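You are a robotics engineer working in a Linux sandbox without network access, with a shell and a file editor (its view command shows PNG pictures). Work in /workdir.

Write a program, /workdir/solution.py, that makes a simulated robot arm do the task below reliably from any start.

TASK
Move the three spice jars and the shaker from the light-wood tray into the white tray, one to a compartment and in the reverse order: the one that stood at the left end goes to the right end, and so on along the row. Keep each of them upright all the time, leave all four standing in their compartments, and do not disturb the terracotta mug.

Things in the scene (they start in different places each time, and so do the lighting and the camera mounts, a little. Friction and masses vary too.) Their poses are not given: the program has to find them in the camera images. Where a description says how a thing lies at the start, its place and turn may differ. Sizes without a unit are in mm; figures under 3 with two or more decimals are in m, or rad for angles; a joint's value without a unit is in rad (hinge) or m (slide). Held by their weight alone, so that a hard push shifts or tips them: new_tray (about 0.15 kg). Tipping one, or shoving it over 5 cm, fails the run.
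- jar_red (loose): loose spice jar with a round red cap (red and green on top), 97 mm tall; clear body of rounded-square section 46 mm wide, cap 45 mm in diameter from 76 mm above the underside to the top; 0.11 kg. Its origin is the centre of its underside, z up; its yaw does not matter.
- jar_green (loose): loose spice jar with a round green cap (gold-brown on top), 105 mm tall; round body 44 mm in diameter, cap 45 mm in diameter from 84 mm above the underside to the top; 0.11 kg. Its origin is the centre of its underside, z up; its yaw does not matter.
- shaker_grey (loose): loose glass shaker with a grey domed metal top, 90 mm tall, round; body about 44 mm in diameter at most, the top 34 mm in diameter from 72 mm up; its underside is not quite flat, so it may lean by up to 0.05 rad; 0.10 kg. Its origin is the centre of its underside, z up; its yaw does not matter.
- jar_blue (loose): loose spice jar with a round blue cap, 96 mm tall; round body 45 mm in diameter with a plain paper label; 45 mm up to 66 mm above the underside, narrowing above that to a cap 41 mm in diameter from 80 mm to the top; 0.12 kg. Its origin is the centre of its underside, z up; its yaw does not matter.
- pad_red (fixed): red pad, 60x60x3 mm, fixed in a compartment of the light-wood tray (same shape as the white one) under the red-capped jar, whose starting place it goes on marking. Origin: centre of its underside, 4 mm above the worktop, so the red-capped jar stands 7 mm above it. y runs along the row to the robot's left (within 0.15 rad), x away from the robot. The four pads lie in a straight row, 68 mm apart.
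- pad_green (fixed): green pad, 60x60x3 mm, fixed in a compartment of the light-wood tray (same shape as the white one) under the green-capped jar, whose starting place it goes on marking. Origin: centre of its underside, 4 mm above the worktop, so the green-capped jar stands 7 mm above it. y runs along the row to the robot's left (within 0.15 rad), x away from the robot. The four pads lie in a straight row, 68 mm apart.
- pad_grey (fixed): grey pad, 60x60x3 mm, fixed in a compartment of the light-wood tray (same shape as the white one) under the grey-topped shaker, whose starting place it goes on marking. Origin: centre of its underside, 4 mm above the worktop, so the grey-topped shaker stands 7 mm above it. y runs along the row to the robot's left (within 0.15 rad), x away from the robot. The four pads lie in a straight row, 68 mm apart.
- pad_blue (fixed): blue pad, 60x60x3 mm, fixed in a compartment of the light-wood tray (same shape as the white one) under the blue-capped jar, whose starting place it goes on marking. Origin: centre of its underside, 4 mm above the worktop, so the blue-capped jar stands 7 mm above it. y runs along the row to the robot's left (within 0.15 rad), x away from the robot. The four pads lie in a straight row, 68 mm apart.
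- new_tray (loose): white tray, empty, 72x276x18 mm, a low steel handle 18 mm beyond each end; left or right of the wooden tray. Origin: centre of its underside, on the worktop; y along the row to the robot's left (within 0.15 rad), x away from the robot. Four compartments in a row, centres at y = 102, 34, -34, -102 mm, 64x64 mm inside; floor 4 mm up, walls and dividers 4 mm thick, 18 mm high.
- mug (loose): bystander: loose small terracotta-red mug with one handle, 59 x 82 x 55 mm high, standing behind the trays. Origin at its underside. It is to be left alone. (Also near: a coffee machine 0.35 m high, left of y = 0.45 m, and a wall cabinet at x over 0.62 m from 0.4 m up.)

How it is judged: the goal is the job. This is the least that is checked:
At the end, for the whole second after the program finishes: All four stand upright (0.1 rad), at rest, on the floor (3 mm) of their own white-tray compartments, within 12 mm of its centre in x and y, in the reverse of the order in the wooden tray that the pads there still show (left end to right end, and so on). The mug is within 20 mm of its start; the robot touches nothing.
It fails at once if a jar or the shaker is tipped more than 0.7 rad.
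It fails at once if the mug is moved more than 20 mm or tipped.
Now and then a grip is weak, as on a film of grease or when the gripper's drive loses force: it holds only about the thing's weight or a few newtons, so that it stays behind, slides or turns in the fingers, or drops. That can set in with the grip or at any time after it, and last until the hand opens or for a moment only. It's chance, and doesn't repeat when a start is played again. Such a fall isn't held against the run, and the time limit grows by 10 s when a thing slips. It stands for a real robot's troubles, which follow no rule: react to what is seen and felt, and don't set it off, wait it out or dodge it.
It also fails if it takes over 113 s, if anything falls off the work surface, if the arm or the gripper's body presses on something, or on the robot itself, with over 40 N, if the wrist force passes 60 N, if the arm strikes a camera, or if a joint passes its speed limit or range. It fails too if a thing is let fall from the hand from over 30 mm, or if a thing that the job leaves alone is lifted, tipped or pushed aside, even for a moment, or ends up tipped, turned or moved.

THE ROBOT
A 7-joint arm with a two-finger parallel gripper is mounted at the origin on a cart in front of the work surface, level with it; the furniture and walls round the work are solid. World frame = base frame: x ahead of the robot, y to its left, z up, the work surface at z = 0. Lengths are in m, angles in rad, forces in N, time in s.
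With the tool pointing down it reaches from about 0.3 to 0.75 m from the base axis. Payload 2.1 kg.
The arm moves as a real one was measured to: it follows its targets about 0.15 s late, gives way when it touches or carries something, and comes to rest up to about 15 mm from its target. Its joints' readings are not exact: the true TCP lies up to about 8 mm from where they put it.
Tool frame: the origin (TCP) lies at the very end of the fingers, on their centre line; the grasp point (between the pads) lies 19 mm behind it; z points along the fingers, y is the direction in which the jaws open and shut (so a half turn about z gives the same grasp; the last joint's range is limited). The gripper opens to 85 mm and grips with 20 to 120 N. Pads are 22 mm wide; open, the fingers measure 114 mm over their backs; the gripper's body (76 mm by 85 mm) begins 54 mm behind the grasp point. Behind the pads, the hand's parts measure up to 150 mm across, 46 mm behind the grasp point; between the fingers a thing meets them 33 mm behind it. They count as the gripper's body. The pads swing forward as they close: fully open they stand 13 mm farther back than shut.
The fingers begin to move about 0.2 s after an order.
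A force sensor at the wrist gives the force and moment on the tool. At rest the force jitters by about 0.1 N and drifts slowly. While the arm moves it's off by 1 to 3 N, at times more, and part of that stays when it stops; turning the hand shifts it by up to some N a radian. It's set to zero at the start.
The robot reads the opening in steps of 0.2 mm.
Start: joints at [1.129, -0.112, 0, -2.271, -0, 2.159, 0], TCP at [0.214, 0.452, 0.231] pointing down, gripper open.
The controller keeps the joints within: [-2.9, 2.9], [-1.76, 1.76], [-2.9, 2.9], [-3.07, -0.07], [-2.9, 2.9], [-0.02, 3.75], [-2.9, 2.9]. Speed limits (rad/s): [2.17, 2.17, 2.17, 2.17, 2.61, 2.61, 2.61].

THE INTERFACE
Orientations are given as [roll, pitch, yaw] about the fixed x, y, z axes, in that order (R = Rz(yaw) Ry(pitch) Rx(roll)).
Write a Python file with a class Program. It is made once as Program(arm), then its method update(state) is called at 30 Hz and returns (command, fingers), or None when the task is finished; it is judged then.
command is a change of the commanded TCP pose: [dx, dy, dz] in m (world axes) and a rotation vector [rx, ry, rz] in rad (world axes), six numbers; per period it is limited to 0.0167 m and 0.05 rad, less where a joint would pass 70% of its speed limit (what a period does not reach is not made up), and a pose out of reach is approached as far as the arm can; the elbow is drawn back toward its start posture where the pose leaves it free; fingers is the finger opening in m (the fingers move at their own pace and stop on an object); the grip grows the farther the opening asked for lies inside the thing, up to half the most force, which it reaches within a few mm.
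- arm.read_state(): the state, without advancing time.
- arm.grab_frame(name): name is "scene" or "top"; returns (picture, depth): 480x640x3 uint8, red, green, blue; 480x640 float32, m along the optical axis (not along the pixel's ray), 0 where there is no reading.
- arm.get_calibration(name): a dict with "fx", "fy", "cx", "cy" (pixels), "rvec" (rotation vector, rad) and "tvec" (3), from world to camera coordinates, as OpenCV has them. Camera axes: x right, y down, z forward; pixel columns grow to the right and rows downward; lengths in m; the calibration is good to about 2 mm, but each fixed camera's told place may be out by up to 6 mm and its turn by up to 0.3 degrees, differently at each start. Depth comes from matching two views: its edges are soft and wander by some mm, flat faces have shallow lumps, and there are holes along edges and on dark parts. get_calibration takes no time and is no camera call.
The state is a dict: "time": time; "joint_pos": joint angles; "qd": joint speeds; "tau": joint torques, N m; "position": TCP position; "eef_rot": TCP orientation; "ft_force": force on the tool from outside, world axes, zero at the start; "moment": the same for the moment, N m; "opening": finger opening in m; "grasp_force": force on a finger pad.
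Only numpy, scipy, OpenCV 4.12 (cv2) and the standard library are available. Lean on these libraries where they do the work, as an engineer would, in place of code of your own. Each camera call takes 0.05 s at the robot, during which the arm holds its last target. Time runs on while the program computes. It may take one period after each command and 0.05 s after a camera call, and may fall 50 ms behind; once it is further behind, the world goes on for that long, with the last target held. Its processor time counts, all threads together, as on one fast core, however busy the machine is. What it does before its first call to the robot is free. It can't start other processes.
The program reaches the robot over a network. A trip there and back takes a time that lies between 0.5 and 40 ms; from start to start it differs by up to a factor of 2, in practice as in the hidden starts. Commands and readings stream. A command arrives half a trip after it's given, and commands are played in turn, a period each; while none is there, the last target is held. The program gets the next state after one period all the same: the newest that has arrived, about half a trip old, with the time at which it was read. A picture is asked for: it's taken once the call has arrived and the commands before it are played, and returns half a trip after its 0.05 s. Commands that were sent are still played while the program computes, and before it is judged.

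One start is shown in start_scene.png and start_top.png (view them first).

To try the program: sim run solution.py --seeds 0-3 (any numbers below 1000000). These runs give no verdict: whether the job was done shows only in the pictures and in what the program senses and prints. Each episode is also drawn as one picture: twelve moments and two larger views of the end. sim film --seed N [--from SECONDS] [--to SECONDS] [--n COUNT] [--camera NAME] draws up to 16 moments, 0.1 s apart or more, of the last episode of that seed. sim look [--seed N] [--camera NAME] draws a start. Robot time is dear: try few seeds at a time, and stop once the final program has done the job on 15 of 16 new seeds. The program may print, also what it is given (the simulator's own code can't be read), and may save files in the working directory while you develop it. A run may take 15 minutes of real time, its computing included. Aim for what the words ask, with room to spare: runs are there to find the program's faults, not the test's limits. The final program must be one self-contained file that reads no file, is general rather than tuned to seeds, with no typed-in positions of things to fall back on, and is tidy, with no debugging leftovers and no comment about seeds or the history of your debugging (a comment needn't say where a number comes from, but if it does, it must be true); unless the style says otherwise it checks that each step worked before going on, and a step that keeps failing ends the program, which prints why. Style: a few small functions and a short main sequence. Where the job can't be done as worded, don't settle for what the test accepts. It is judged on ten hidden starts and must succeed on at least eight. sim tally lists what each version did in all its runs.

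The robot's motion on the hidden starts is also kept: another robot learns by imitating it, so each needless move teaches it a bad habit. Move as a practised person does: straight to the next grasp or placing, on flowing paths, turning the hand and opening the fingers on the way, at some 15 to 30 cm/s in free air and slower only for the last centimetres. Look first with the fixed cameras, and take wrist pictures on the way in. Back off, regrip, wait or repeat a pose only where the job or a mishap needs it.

View /workdir/start_scene.png

View /workdir/start_top.png

```bash
cd /workdir; ls -la; sim --help; sim run --help; sim look --help; nproc; python3 -c "import cv2,scipy,numpy;print(cv2.__version__,scipy.__version__,numpy.__version__)"; python3 -c "import matplotlib"
```

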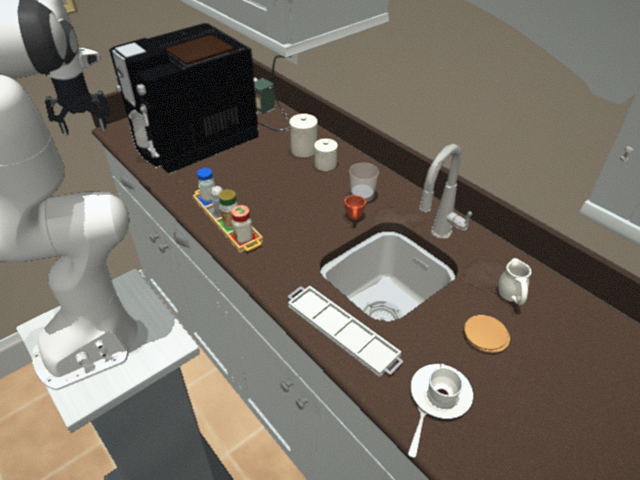

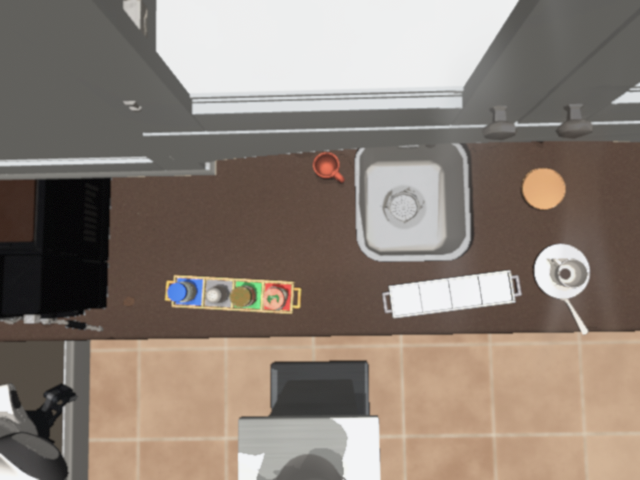

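```text
total 812
drwxr-xr-x  3 agent agent   4096 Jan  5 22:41 .
drwxr-xr-x 23 root  root    4096 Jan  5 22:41 ..
drwxr-xr-x  2 agent agent   4096 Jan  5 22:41 pics
-rw-r--r--  1 agent agent 531303 Jan  1  1970 start_scene.png
-rw-r--r--  1 agent agent 283885 Jan  1  1970 start_top.png
usage: sim [-h] {run,look,film,tally} ...

positional arguments:
  {run,look,film,tally}

options:
  -h, --help            show this help message and exit
usage: sim run [-h] [--seeds SEEDS] [--film] program

positional arguments:
  program

options:
  -h, --help     show this help message and exit
  --seeds SEEDS
  --film
usage: sim look [-h] [--seed SEED] [--camera CAMERA]

options:
  -h, --help       show this help message and exit
  --seed SEED
  --camera CAMERA
4
4.12.0 1.16.1 2.3.5
Traceback (most recent call last):
  File "<string>", line 1, in <module>
    import matplotlib
ModuleNotFoundError: No module named 'matplotlib'
```

```bash
cd /workdir; mkdir -p data; cat > probe.py <<'E'
import numpy as np, pickle, time
class Program:
    def __init__(s, arm): s.arm=arm
    def update(s, st):
        d={'st':st}
        for c in ('top','scene'):
            d[c]=[s.arm.grab_frame(c) for _ in range(3)]; d[c+'_cal']=s.arm.get_calibration(c)
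        n='data/p_%.4f.pkl'%abs(d['top_cal']['tvec'][0]*1000)
        pickle.dump(d,open(n,'wb')); print(n,st,d['top_cal'],d['scene_cal'])
        return None
E
sim run probe.py --seeds 0-5; ls data pics
```

```text
seed 0: ran (1.62 s)
  peaks (forces smoothed over 0.04 s; joint_speed as a share of its limit): {'wrist_N': 0.04, 'joint_speed': 0.0}
  printed:
    data/p_39.5943.pkl {'time': 0.0, 'joint_pos': array([ 1.12897940e+00, -1.08663860e-01,  3.91189471e-05, -2.27041736e+00,
           -3.28754255e-07,  2.15920965e+00,  3.86230794e-05]), 'qd': array([-0.00296541, -0.00090251, -0.00221075, -0.00021171,  0.00143757,
            0.00435773,  0.00053126]), 'tau': array([ -0.0492969 , -26.85550791,  -0.0970143 ,  22.81097589,
             0.57267746,   2.54621546,  -0.07568606]), 'position': array([0.21371927, 0.45188011, 0.23002107]), 'eef_rot': array([3.14158804e+00, 2.54385872e-03, 1.12897983e+00]), 'ft_force': array([0., 0., 0.]), 'moment': array([-0.00139752, -0.00090397, -0.0021021 ]), 'grasp_force': 0.0, 'opening': 0.085463} {'fx': 589.7953488103417, 'fy': 589.7953488103417, 'cx': 321.68437134609206, 'cy': 233.6128703160034, 'rvec': array([ 2.18159031, -2.17560617,  0.09455795]), 'tvec': array([-0.03959431,  0.55825665,  1.30721722])} {'fx': 526.7368545136907, 'fy': 526.7368545136907, 'cx': 309.2477420769371, 'cy': 236.6139155456958, 'rvec': array([ 2.18904571, -0.78665265,  0.31624972]), 'tvec': array([-0.45360527,  0.22581269,  1.17488373])}
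seed 1: ran (1.62 s)
  peaks (forces smoothed over 0.04 s; joint_speed as a share of its limit): {'wrist_N': 0.04, 'joint_speed': 0.0}
  printed:
    data/p_45.4985.pkl {'time': 0.0, 'joint_pos': array([ 1.12900420e+00, -1.08641126e-01,  4.52467765e-06, -2.27044206e+00,
            6.67865581e-06,  2.15927526e+00, -1.04079305e-05]), 'qd': array([-0.00252749,  0.00020964,  0.0035027 ,  0.00237898,  0.00181348,
            0.00208461,  0.00138922]), 'tau': array([ -0.04228523, -26.8033344 ,  -0.07193259,  22.87308263,
             0.61915297,   2.56625375,  -0.07650296]), 'position': array([0.21372445, 0.4518838 , 0.23000427]), 'eef_rot': array([-3.14158757e+00,  2.52567066e-03,  1.12901540e+00]), 'ft_force': array([0., 0., 0.]), 'moment': array([ 0.00207437, -0.00474607,  0.00140417]), 'grasp_force': 0.0, 'opening': 0.085463} {'fx': 589.7953488103417, 'fy': 589.7953488103417, 'cx': 321.68437134609206, 'cy': 233.6128703160034, 'rvec': array([ 2.17242485, -2.2143743 ,  0.07307887]), 'tvec': array([-0.04549854,  0.52647714,  1.31582232])} {'fx': 526.7368545136907, 'fy': 526.7368545136907, 'cx': 309.2477420769371, 'cy': 236.6139155456958, 'rvec': array([ 2.19355328, -0.76585692,  0.33955309]), 'tvec': array([-0.47052887,  0.24076606,  1.15287621])}
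seed 2: ran (1.62 s)
  peaks (forces smoothed over 0.04 s; joint_speed as a share of its limit): {'wrist_N': 0.04, 'joint_speed': 0.0}
  printed:
    data/p_34.3961.pkl {'time': 0.0, 'joint_pos': array([ 1.12903759e+00, -1.08640277e-01,  2.04789385e-05, -2.27041968e+00,
           -2.03097537e-05,  2.15929516e+00,  6.12383098e-06]), 'qd': array([ 0.00189605,  0.00140447,  0.00206403, -0.00239491,  0.0014438 ,
            0.00055659,  0.00046352]), 'tau': array([ -0.05023813, -26.85122376,  -0.14991004,  22.8104068 ,
             0.58697095,   2.5497564 ,  -0.13211997]), 'position': array([0.21371328, 0.45190571, 0.2300157 ]), 'eef_rot': array([3.14157355e+00, 2.48424016e-03, 1.12906309e+00]), 'ft_force': array([0., 0., 0.]), 'moment': array([ 0.00052242,  0.00272552, -0.00148442]), 'grasp_force': 0.0, 'opening': 0.085463} {'fx': 589.7953488103417, 'fy': 589.7953488103417, 'cx': 321.68437134609206, 'cy': 233.6128703160034, 'rvec': array([ 2.1449762 , -2.20941723,  0.08517153]), 'tvec': array([-0.03439605,  0.5439654 ,  1.33447147])} {'fx': 526.7368545136907, 'fy': 526.7368545136907, 'cx': 309.2477420769371, 'cy': 236.6139155456958, 'rvec': array([ 2.20534007, -0.75744598,  0.33921933]), 'tvec': array([-0.46531029,  0.21293081,  1.18017839])}
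seed 3: ran (1.61 s)
  peaks (forces smoothed over 0.04 s; joint_speed as a share of its limit): {'wrist_N': 0.04, 'joint_speed': 0.0}
  printed:
    data/p_44.5313.pkl {'time': 0.0, 'joint_pos': array([ 1.12901353e+00, -1.08644740e-01, -4.29721701e-06, -2.27042250e+00,
            4.00649948e-05,  2.15926219e+00,  1.39458908e-05]), 'qd': array([ 3.32873848e-04,  1.99550411e-03, -3.21595008e-04, -1.69765943e-03,
           -7.05540227e-06, -2.01062515e-03,  7.29938602e-05]), 'tau': array([ 2.73158710e-03, -2.68289439e+01, -1.22670819e-01,  2.27627592e+01,
            5.85614537e-01,  2.58003922e+00, -6.56141201e-02]), 'position': array([0.2137207 , 0.45189114, 0.23001378]), 'eef_rot': array([-3.14155895e+00,  2.51556835e-03,  1.12897308e+00]), 'ft_force': array([0., 0., 0.]), 'moment': array([-0.00138059, -0.00191926, -0.00293489]), 'grasp_force': 0.0, 'opening': 0.085463} {'fx': 589.7953488103417, 'fy': 589.7953488103417, 'cx': 321.68437134609206, 'cy': 233.6128703160034, 'rvec': array([ 2.17139212, -2.19896094,  0.07138763]), 'tvec': array([-0.04453129,  0.53943488,  1.33581617])} {'fx': 526.7368545136907, 'fy': 526.7368545136907, 'cx': 309.2477420769371, 'cy': 236.6139155456958, 'rvec': array([ 2.21461465, -0.71359376,  0.34617566]), 'tvec': array([-0.4610246 ,  0.21771279,  1.17531276])}
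seed 4: ran (1.62 s)
  peaks (forces smoothed over 0.04 s; joint_speed as a share of its limit): {'wrist_N': 0.04, 'joint_speed': 0.0}
  printed:
    data/p_41.6768.pkl {'time': 0.0, 'joint_pos': array([ 1.12901005e+00, -1.08640082e-01,  1.34741273e-05, -2.27040261e+00,
            1.18531912e-05,  2.15926050e+00, -3.98846851e-05]), 'qd': array([-8.36582412e-04, -9.92110564e-04, -1.10543906e-03,  4.94564131e-04,
            1.14148999e-03, -7.88390647e-04,  6.52293358e-05]), 'tau': array([ -0.03151476, -26.89344804,  -0.14173672,  22.81997482,
             0.56188016,   2.61844178,  -0.144759  ]), 'position': array([0.21372239, 0.45189866, 0.23002029]), 'eef_rot': array([-3.14158417e+00,  2.50202641e-03,  1.12905674e+00]), 'ft_force': array([0., 0., 0.]), 'moment': array([ 0.00545131, -0.00391536,  0.00585408]), 'grasp_force': 0.0, 'opening': 0.085463} {'fx': 589.7953488103417, 'fy': 589.7953488103417, 'cx': 321.68437134609206, 'cy': 233.6128703160034, 'rvec': array([ 2.14428981, -2.21543392,  0.10318705]), 'tvec': array([-0.04167675,  0.56395081,  1.29762841])} {'fx': 526.7368545136907, 'fy': 526.7368545136907, 'cx': 309.2477420769371, 'cy': 236.6139155456958, 'rvec': array([ 2.22087175, -0.76957779,  0.33616656]), 'tvec': array([-0.46799805,  0.22325089,  1.17273854])}
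seed 5: ran (1.62 s)
  peaks (forces smoothed over 0.04 s; joint_speed as a share of its limit): {'wrist_N': 0.04, 'joint_speed': 0.0}
  printed:
    data/p_42.9510.pkl {'time': 0.0, 'joint_pos': array([ 1.12901540e+00, -1.08666385e-01,  7.02401305e-06, -2.27046033e+00,
            1.65654991e-05,  2.15922933e+00, -4.73978905e-05]), 'qd': array([-0.00143958, -0.00231683,  0.00118004, -0.00025839,  0.00131296,
           -0.00396548, -0.00167104]), 'tau': array([-9.75331664e-03, -2.69061201e+01, -9.39188597e-02,  2.27387440e+01,
            5.52465321e-01,  2.53679920e+00, -5.43948354e-02]), 'position': array([0.21370892, 0.45187115, 0.23000463]), 'eef_rot': array([-3.14157954e+00,  2.56461172e-03,  1.12906058e+00]), 'ft_force': array([0., 0., 0.]), 'moment': array([-0.0004607 ,  0.00123314,  0.00197674]), 'grasp_force': 0.0, 'opening': 0.085463} {'fx': 589.7953488103417, 'fy': 589.7953488103417, 'cx': 321.68437134609206, 'cy': 233.6128703160034, 'rvec': array([ 2.15348082, -2.19642555,  0.10480081]), 'tvec': array([-0.04295103,  0.54835361,  1.32676168])} {'fx': 526.7368545136907, 'fy': 526.7368545136907, 'cx': 309.2477420769371, 'cy': 236.6139155456958, 'rvec': array([ 2.17518483, -0.7858051 ,  0.34330598]), 'tvec': array([-0.46255567,  0.2613275 ,  1.14425917])}
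6 run
data:
p_34.3961.pkl
p_39.5943.pkl
p_41.6768.pkl
p_42.9510.pkl
p_44.5313.pkl
p_45.4985.pkl

pics:
```

```bash
cd /workdir; i=0; for n in 39.5943 45.4985 34.3961 44.5313 41.6768 42.9510; do mv data/p_$n.pkl data/s$i.pkl; i=$((i+1)); done
cat > v.py <<'E'
import pickle,cv2,numpy as np
def cloud(d,c):
    v,u=np.indices(d.shape); R=cv2.Rodrigues(c['rvec'])[0]
    p=np.stack([(u-c['cx'])/c['fx']*d,(v-c['cy'])/c['fy']*d,d],-1)
    return (p-c['tvec'])@R
if __name__=='__main__':
  rows=[];r2=[]
  for i in range(6):
    D=pickle.load(open(f'data/s{i}.pkl','rb'))
    im,d=D['top'][0]; P=cloud(d,D['top_cal'])
    for c in ('top','scene'): print(-D[c+'_cal']['tvec']@cv2.Rodrigues(D[c+'_cal']['rvec'])[0])
    h=cv2.applyColorMap(np.clip((P[...,2]+.02)/.14*255,0,255).astype('u1'),cv2.COLORMAP_TURBO);h[d==0]=0
    rows.append(np.hstack([im[130:360,:,::-1],h[130:360]]))
    r2.append(D['scene'][0][0][...,::-1])
  cv2.imwrite('a.png',np.vstack(rows)); cv2.imwrite('b.png',np.vstack([np.hstack(r2[:3]),np.hstack(r2[3:])]))
E
python3 v.py
```

View /workdir/a.png

View /workdir/b.png

```text
[ 0.44509434 -0.03614923  1.35004419]
[-0.08056208 -0.8607149   0.94328177]
[ 0.44487057 -0.04683982  1.34556044]
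[-0.06439098 -0.84233006  0.94595091]
[ 0.43114249 -0.05436439  1.37442941]
[-0.08522704 -0.86101487  0.95187393]
[ 0.4463928  -0.05479051  1.36934631]
[-0.07567405 -0.84933874  0.95613794]
[ 0.44706064 -0.0486331   1.34215818]
[-0.0691859  -0.83852909  0.96760585]
[ 0.42147976 -0.04844857  1.37216638]
[-0.07365933 -0.83305512  0.94454875]
```

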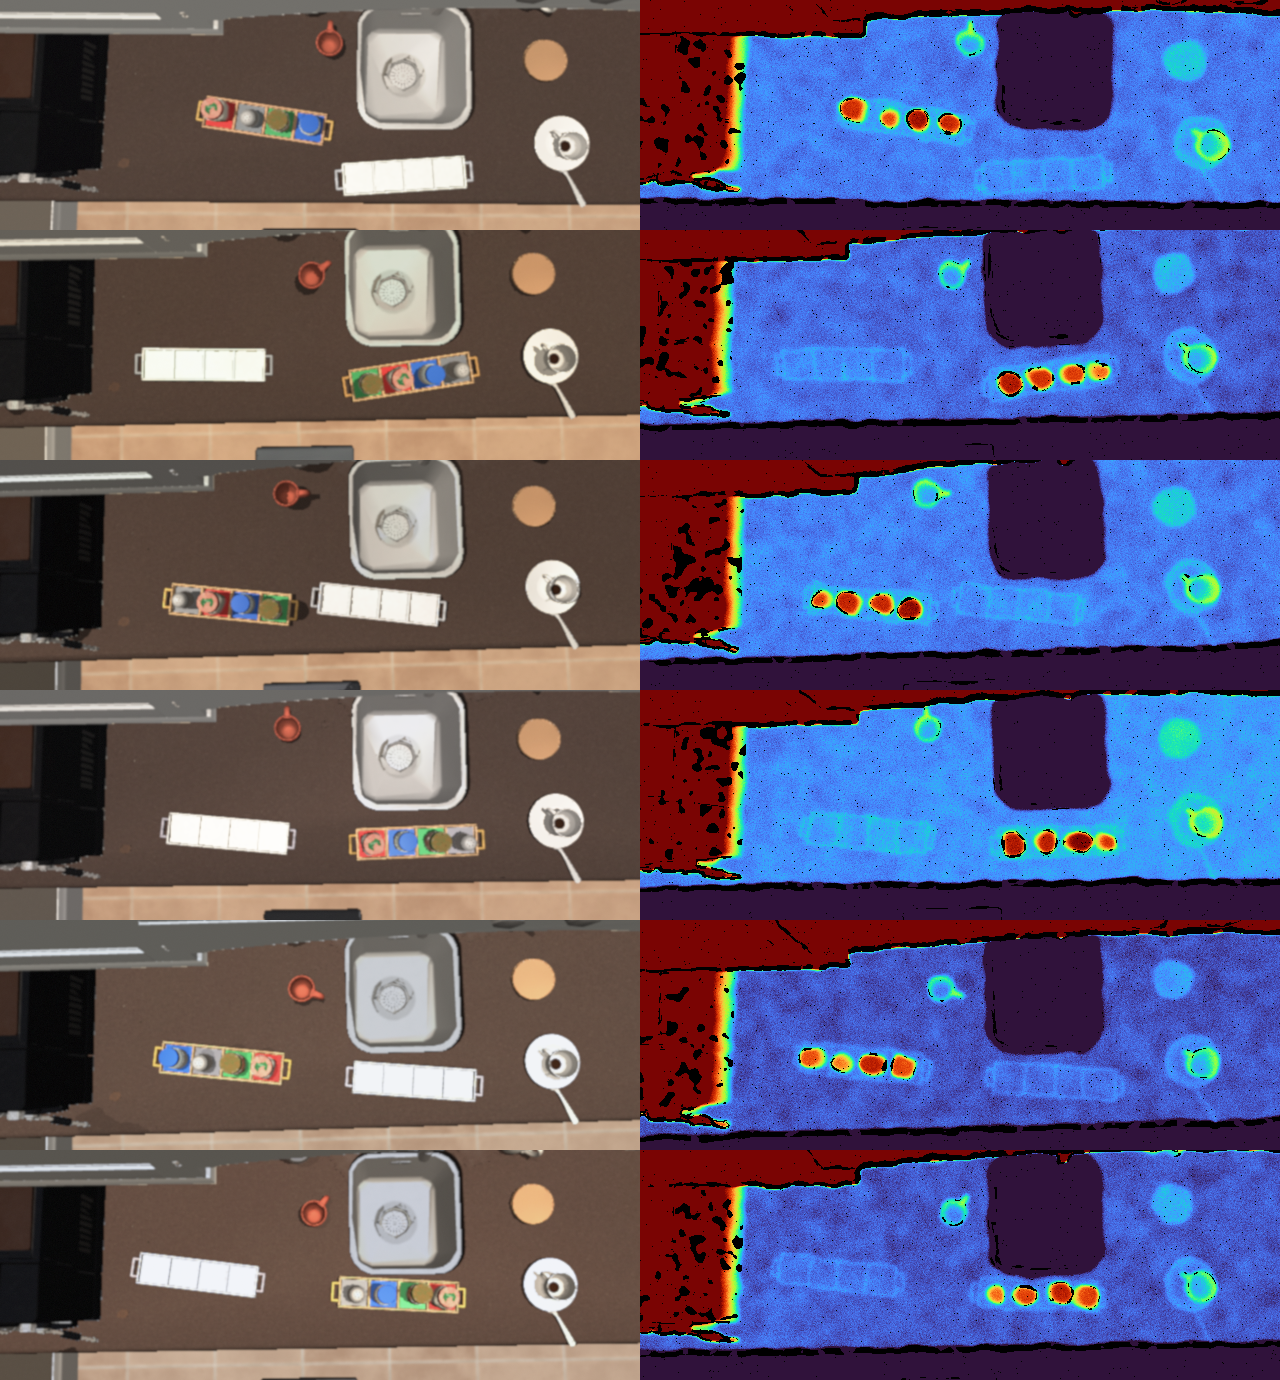

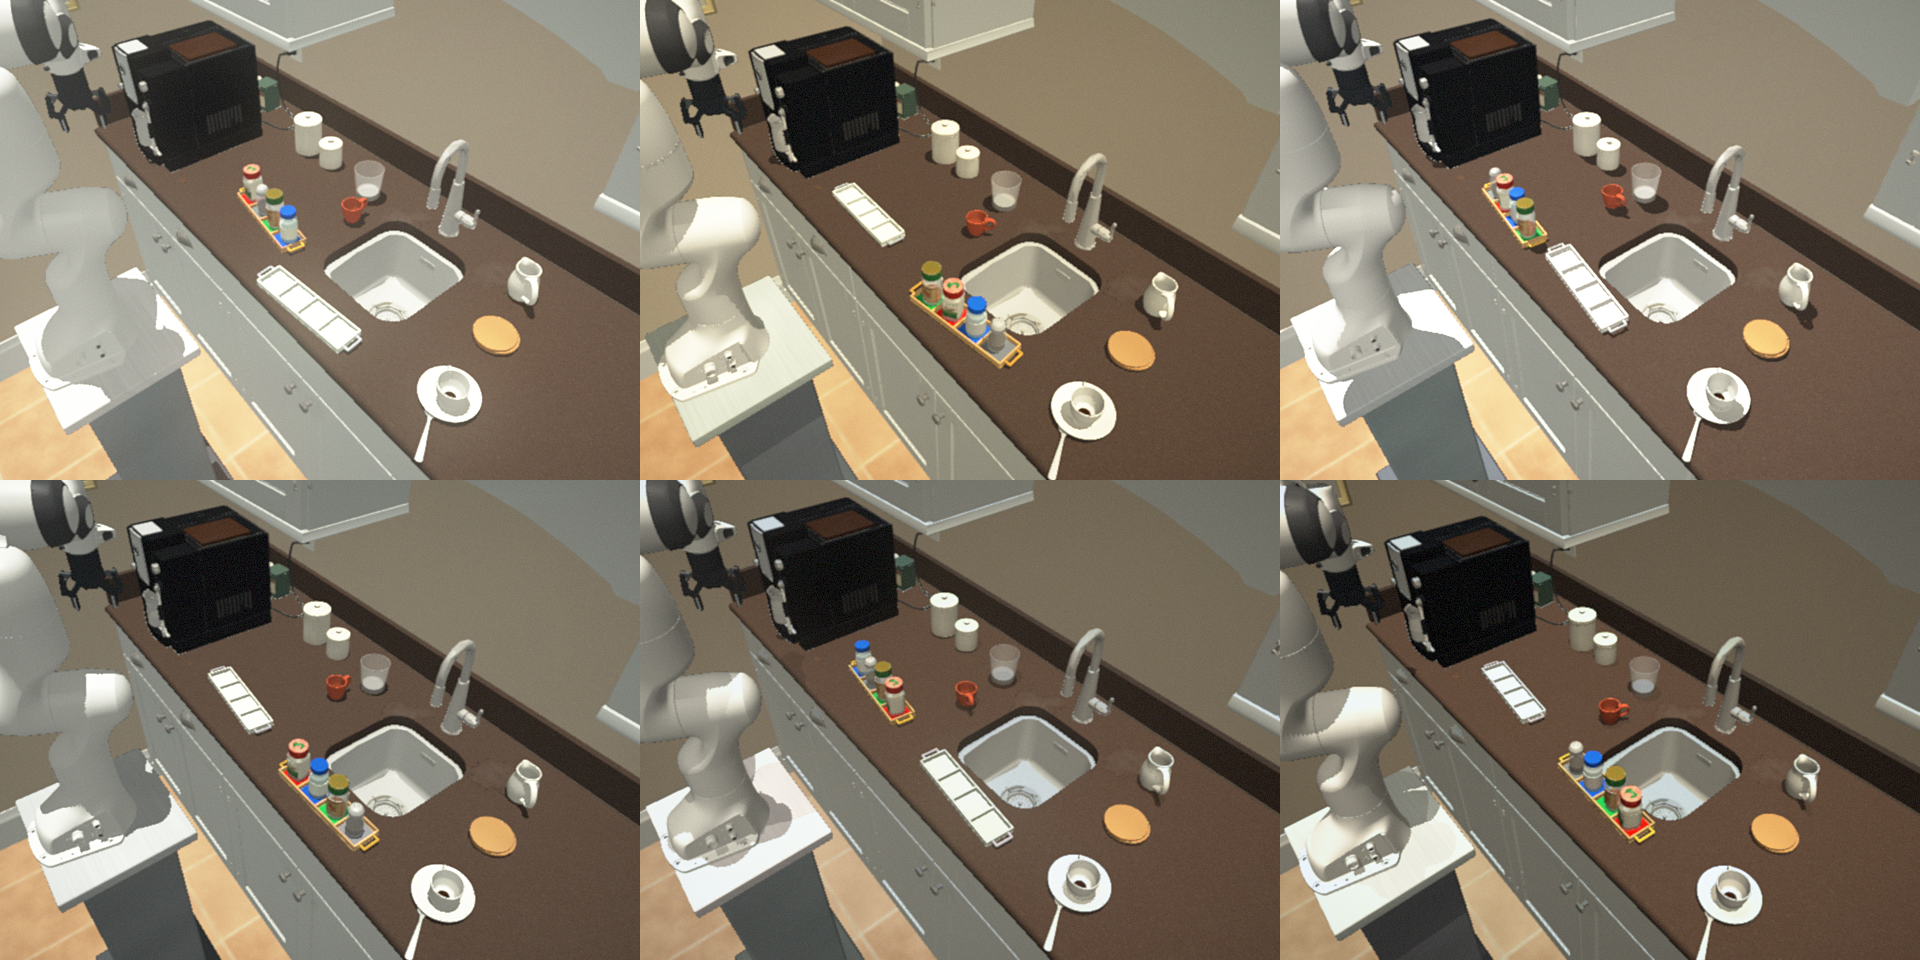

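```bash
cd /workdir; cat > v2.py <<'E'
from v import *
np.set_printoptions(precision=4,suppress=True)
def ortho(im,c,z,res=.001):
    X,Y=np.meshgrid(np.arange(.25,.6,res),np.arange(-.55,.55,res),indexing='ij')
    p=np.stack([X,Y,X*0+z],-1)@c['R'].T+c['t']
    return cv2.remap(im,(p[...,0]/p[...,2]*c['fx']+c['cx']).astype('f4'),(p[...,1]/p[...,2]*c['fy']+c['cy']).astype('f4'),cv2.INTER_LINEAR)
def tray(o):
    m=cv2.morphologyEx((o.min(2)>130).astype('u1'),cv2.MORPH_CLOSE,np.ones((5,5)))
    cs,_=cv2.findContours(m,cv2.RETR_EXTERNAL,cv2.CHAIN_APPROX_NONE);cv2.drawContours(m,cs,-1,1,-1)
    m=cv2.morphologyEx(m,cv2.MORPH_OPEN,np.ones((60,9)))
    for k in cv2.findContours(m,cv2.RETR_EXTERNAL,cv2.CHAIN_APPROX_NONE)[0]:
        (a,b),s,an=cv2.minAreaRect(k)
        if 250<max(s)<320 and min(s)<100: return np.array([b+250,a-550,*sorted(s),an])
rows=[]
for i in range(6):
    D=pickle.load(open(f'data/s{i}.pkl','rb'));row=[]
    for n in('top','scene'):
        c=dict(D[n+'_cal']);c['R']=cv2.Rodrigues(c['rvec'])[0];c['t']=c['tvec']
        for im,d in D[n][:2]:
            P=cloud(d,c);Q=P[(d>0)&(abs(P[...,2])<.025)&(P[...,0]>.33)&(P[...,0]<.8)&(abs(P[...,1])<.6)]
            k=np.ones(len(Q),bool);A=np.c_[Q[:,0]-.4,Q[:,1],np.ones(len(Q))]
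            for t in(.008,.005,.004,.004):
                w=np.linalg.lstsq(A[k],Q[k,2],rcond=None)[0];r=Q[:,2]-A@w;k=abs(r)<t
            print(i,n,w,r[k].std().round(4),tray(ortho(im,c,.018)),tray(ortho(im,c,.018+w[2])))
        m=(d>0)&(P[...,2]>.06)&(P[...,2]<.125)&(P[...,0]>.3)&(P[...,0]<.55)&(abs(P[...,1])<.4)
        v,u=np.median(np.argwhere(m),0).astype(int)
        h=cv2.applyColorMap(np.clip((P[...,2]+.02)/.14*255,0,255).astype('u1'),cv2.COLORMAP_TURBO);h[d==0]=0
        for x in (im[...,::-1],h): row.append(cv2.resize(x[v-55:v+55,u-70:u+70],None,fx=3.4,fy=3.4,interpolation=cv2.INTER_CUBIC))
        if n=='scene':
            C=P[(d>0)&(P[...,2]>.1)&(P[...,2]<.33)&(P[...,0]>.3)&(P[...,0]<.6)&(P[...,1]>.42)&(P[...,1]<.8)];print('coffee',np.percentile(C,[.5,5],axis=0).ravel())
    rows.append(np.hstack(row))
cv2.imwrite('a.png',np.vstack(rows[:4]))
E
python3 v2.py
```

View /workdir/a.png

```text
0 top [-0.002   0.0002  0.0019] 0.0021 [ 399.1552 -223.0217   75.501   281.5339   86.3987] [ 399.1552 -222.5217   75.4382  280.5359   86.3987]
0 top [-0.0021  0.0006  0.0019] 0.0021 [ 399.1552 -223.0217   75.501   281.5339   86.3987] [ 399.1552 -222.5217   75.4382  280.5359   86.3987]
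0 scene [-0.0034  0.0046  0.0023] 0.002 [ 392.634  -224.0523   85.1602  295.5084   86.5434] [ 391.2801 -226.0747   84.9226  295.5486   86.4965]
0 scene [-0.0037  0.0047  0.0022] 0.002 [ 392.634  -224.0523   85.1602  295.5084   86.5434] [ 391.2801 -226.0747   84.9226  295.5486   86.4965]
coffee [0.3417 0.4493 0.1013 0.3951 0.454  0.1137]
1 top [-0.0035  0.004  -0.0016] 0.0021 [462.9715 211.9868  75.1671 277.8862   1.6103] [463.0289 212.5272  75.2514 278.5205   1.6103]
1 top [-0.0037  0.0038 -0.0016] 0.0021 [462.9715 211.9868  75.1671 277.8862   1.6103] [463.0289 212.5272  75.2514 278.5205   1.6103]
1 scene [0.0021 0.0033 0.0023] 0.002 [466.811  200.8403  81.3692 296.1818   1.7227] [465.4887 198.3564  80.8514 295.0937   1.6483]
1 scene [0.0019 0.0031 0.0022] 0.002 [466.8801 200.8447  81.3315 296.098    1.6523] [465.6141 198.8385  80.7867 296.0645   1.6483]
coffee [0.3764 0.4435 0.1017 0.3924 0.4478 0.1162]
2 top [0.0022 0.0013 0.0021] 0.0021 [ 447.8336 -177.9774   74.7734  286.4969    7.7218] [ 447.8003 -177.9729   74.7062  286.4969    7.7218]
2 top [0.0026 0.0012 0.0021] 0.0021 [ 447.8336 -177.9774   74.7734  286.4969    7.7218] [ 447.7711 -177.969    74.7024  286.486     7.7075]
2 scene [0.0036 0.0041 0.0036] 0.0021 [ 438.0338 -174.4359   82.3873  296.4482    7.8291] [ 435.9793 -176.9972   82.1815  293.3087    7.7921]
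2 scene [0.0031 0.0042 0.0036] 0.0021 [ 438.0338 -174.4359   82.3873  296.4482    7.8291] [ 435.9678 -176.9956   82.1658  293.2976    7.7791]
coffee [0.3823 0.4468 0.1015 0.3914 0.4507 0.1157]
3 top [-0.0062 -0.004   0.007 ] 0.0021 [452.465  164.9537  75.616  285.9486   5.6793] [452.3465 163.4653  75.2248 282.9886   5.7106]
3 top [-0.0047 -0.0043  0.0069] 0.0021 [452.4158 164.4586  75.616  284.9535   5.6793] [452.3465 163.4653  75.2248 282.9886   5.7106]
3 scene [ 0.0019 -0.0028 -0.0058] 0.002 [448.7841 164.4194  79.9102 287.4973   5.8625] [451.7627 170.4232  80.3051 289.3875   5.7463]
3 scene [ 0.0024 -0.003  -0.006 ] 0.0021 [448.7841 164.4194  79.9102 287.4973   5.8625] [451.7475 170.4752  80.399  289.4563   5.7106]
coffee [0.383  0.452  0.1015 0.3939 0.4555 0.118 ]
4 top [-0.0034 -0.0005 -0.0062] 0.0021 [ 428.873  -263.0385   75.4329  284.2292    5.8906] [ 428.7801 -263.4774   75.9382  287.3161    5.8906]
4 top [-0.0042 -0.0003 -0.0059] 0.0021 [ 428.8723 -262.5384   75.3327  285.2203    5.886 ] [ 428.8254 -263.4818   75.8213  287.3575    5.9415]
4 scene [-0.0032 -0.0009  0.0017] 0.002 [ 429.258  -266.5713   76.3567  284.8002    5.3767] [ 428.3299 -267.9839   76.2075  283.8243    5.4   ]
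4 scene [-0.0033 -0.0004  0.0019] 0.0021 [ 429.3539 -266.5337   76.3687  284.7592    5.4403] [ 428.2596 -268.0247   76.2739  283.7636    5.4403]
coffee [0.3734 0.4492 0.1018 0.3858 0.4535 0.118 ]
5 top [-0.0022  0.0009 -0.0051] 0.0021 [506.8441 233.4517  75.8009 290.0866   7.9893] [507.129  234.4819  76.0789 292.2062   7.9893]
5 top [-0.002   0.0003 -0.0051] 0.0021 [506.8441 233.4517  75.8009 290.0866   7.9893] [507.1979 234.4723  76.2179 292.2062   7.9893]
5 scene [-0.0005 -0.001  -0.0021] 0.002 [503.286  230.8952  78.1748 288.5133   7.5946] [504.7404 233.9006  78.2968 292.655    7.6507]
5 scene [ 0.0005 -0.0024 -0.0026] 0.002 [503.4535 230.3104  78.164  289.5042   7.4314] [505.0043 234.3652  78.4299 291.6639   7.6507]
coffee [0.377  0.4484 0.1013 0.3911 0.4531 0.1149]
```

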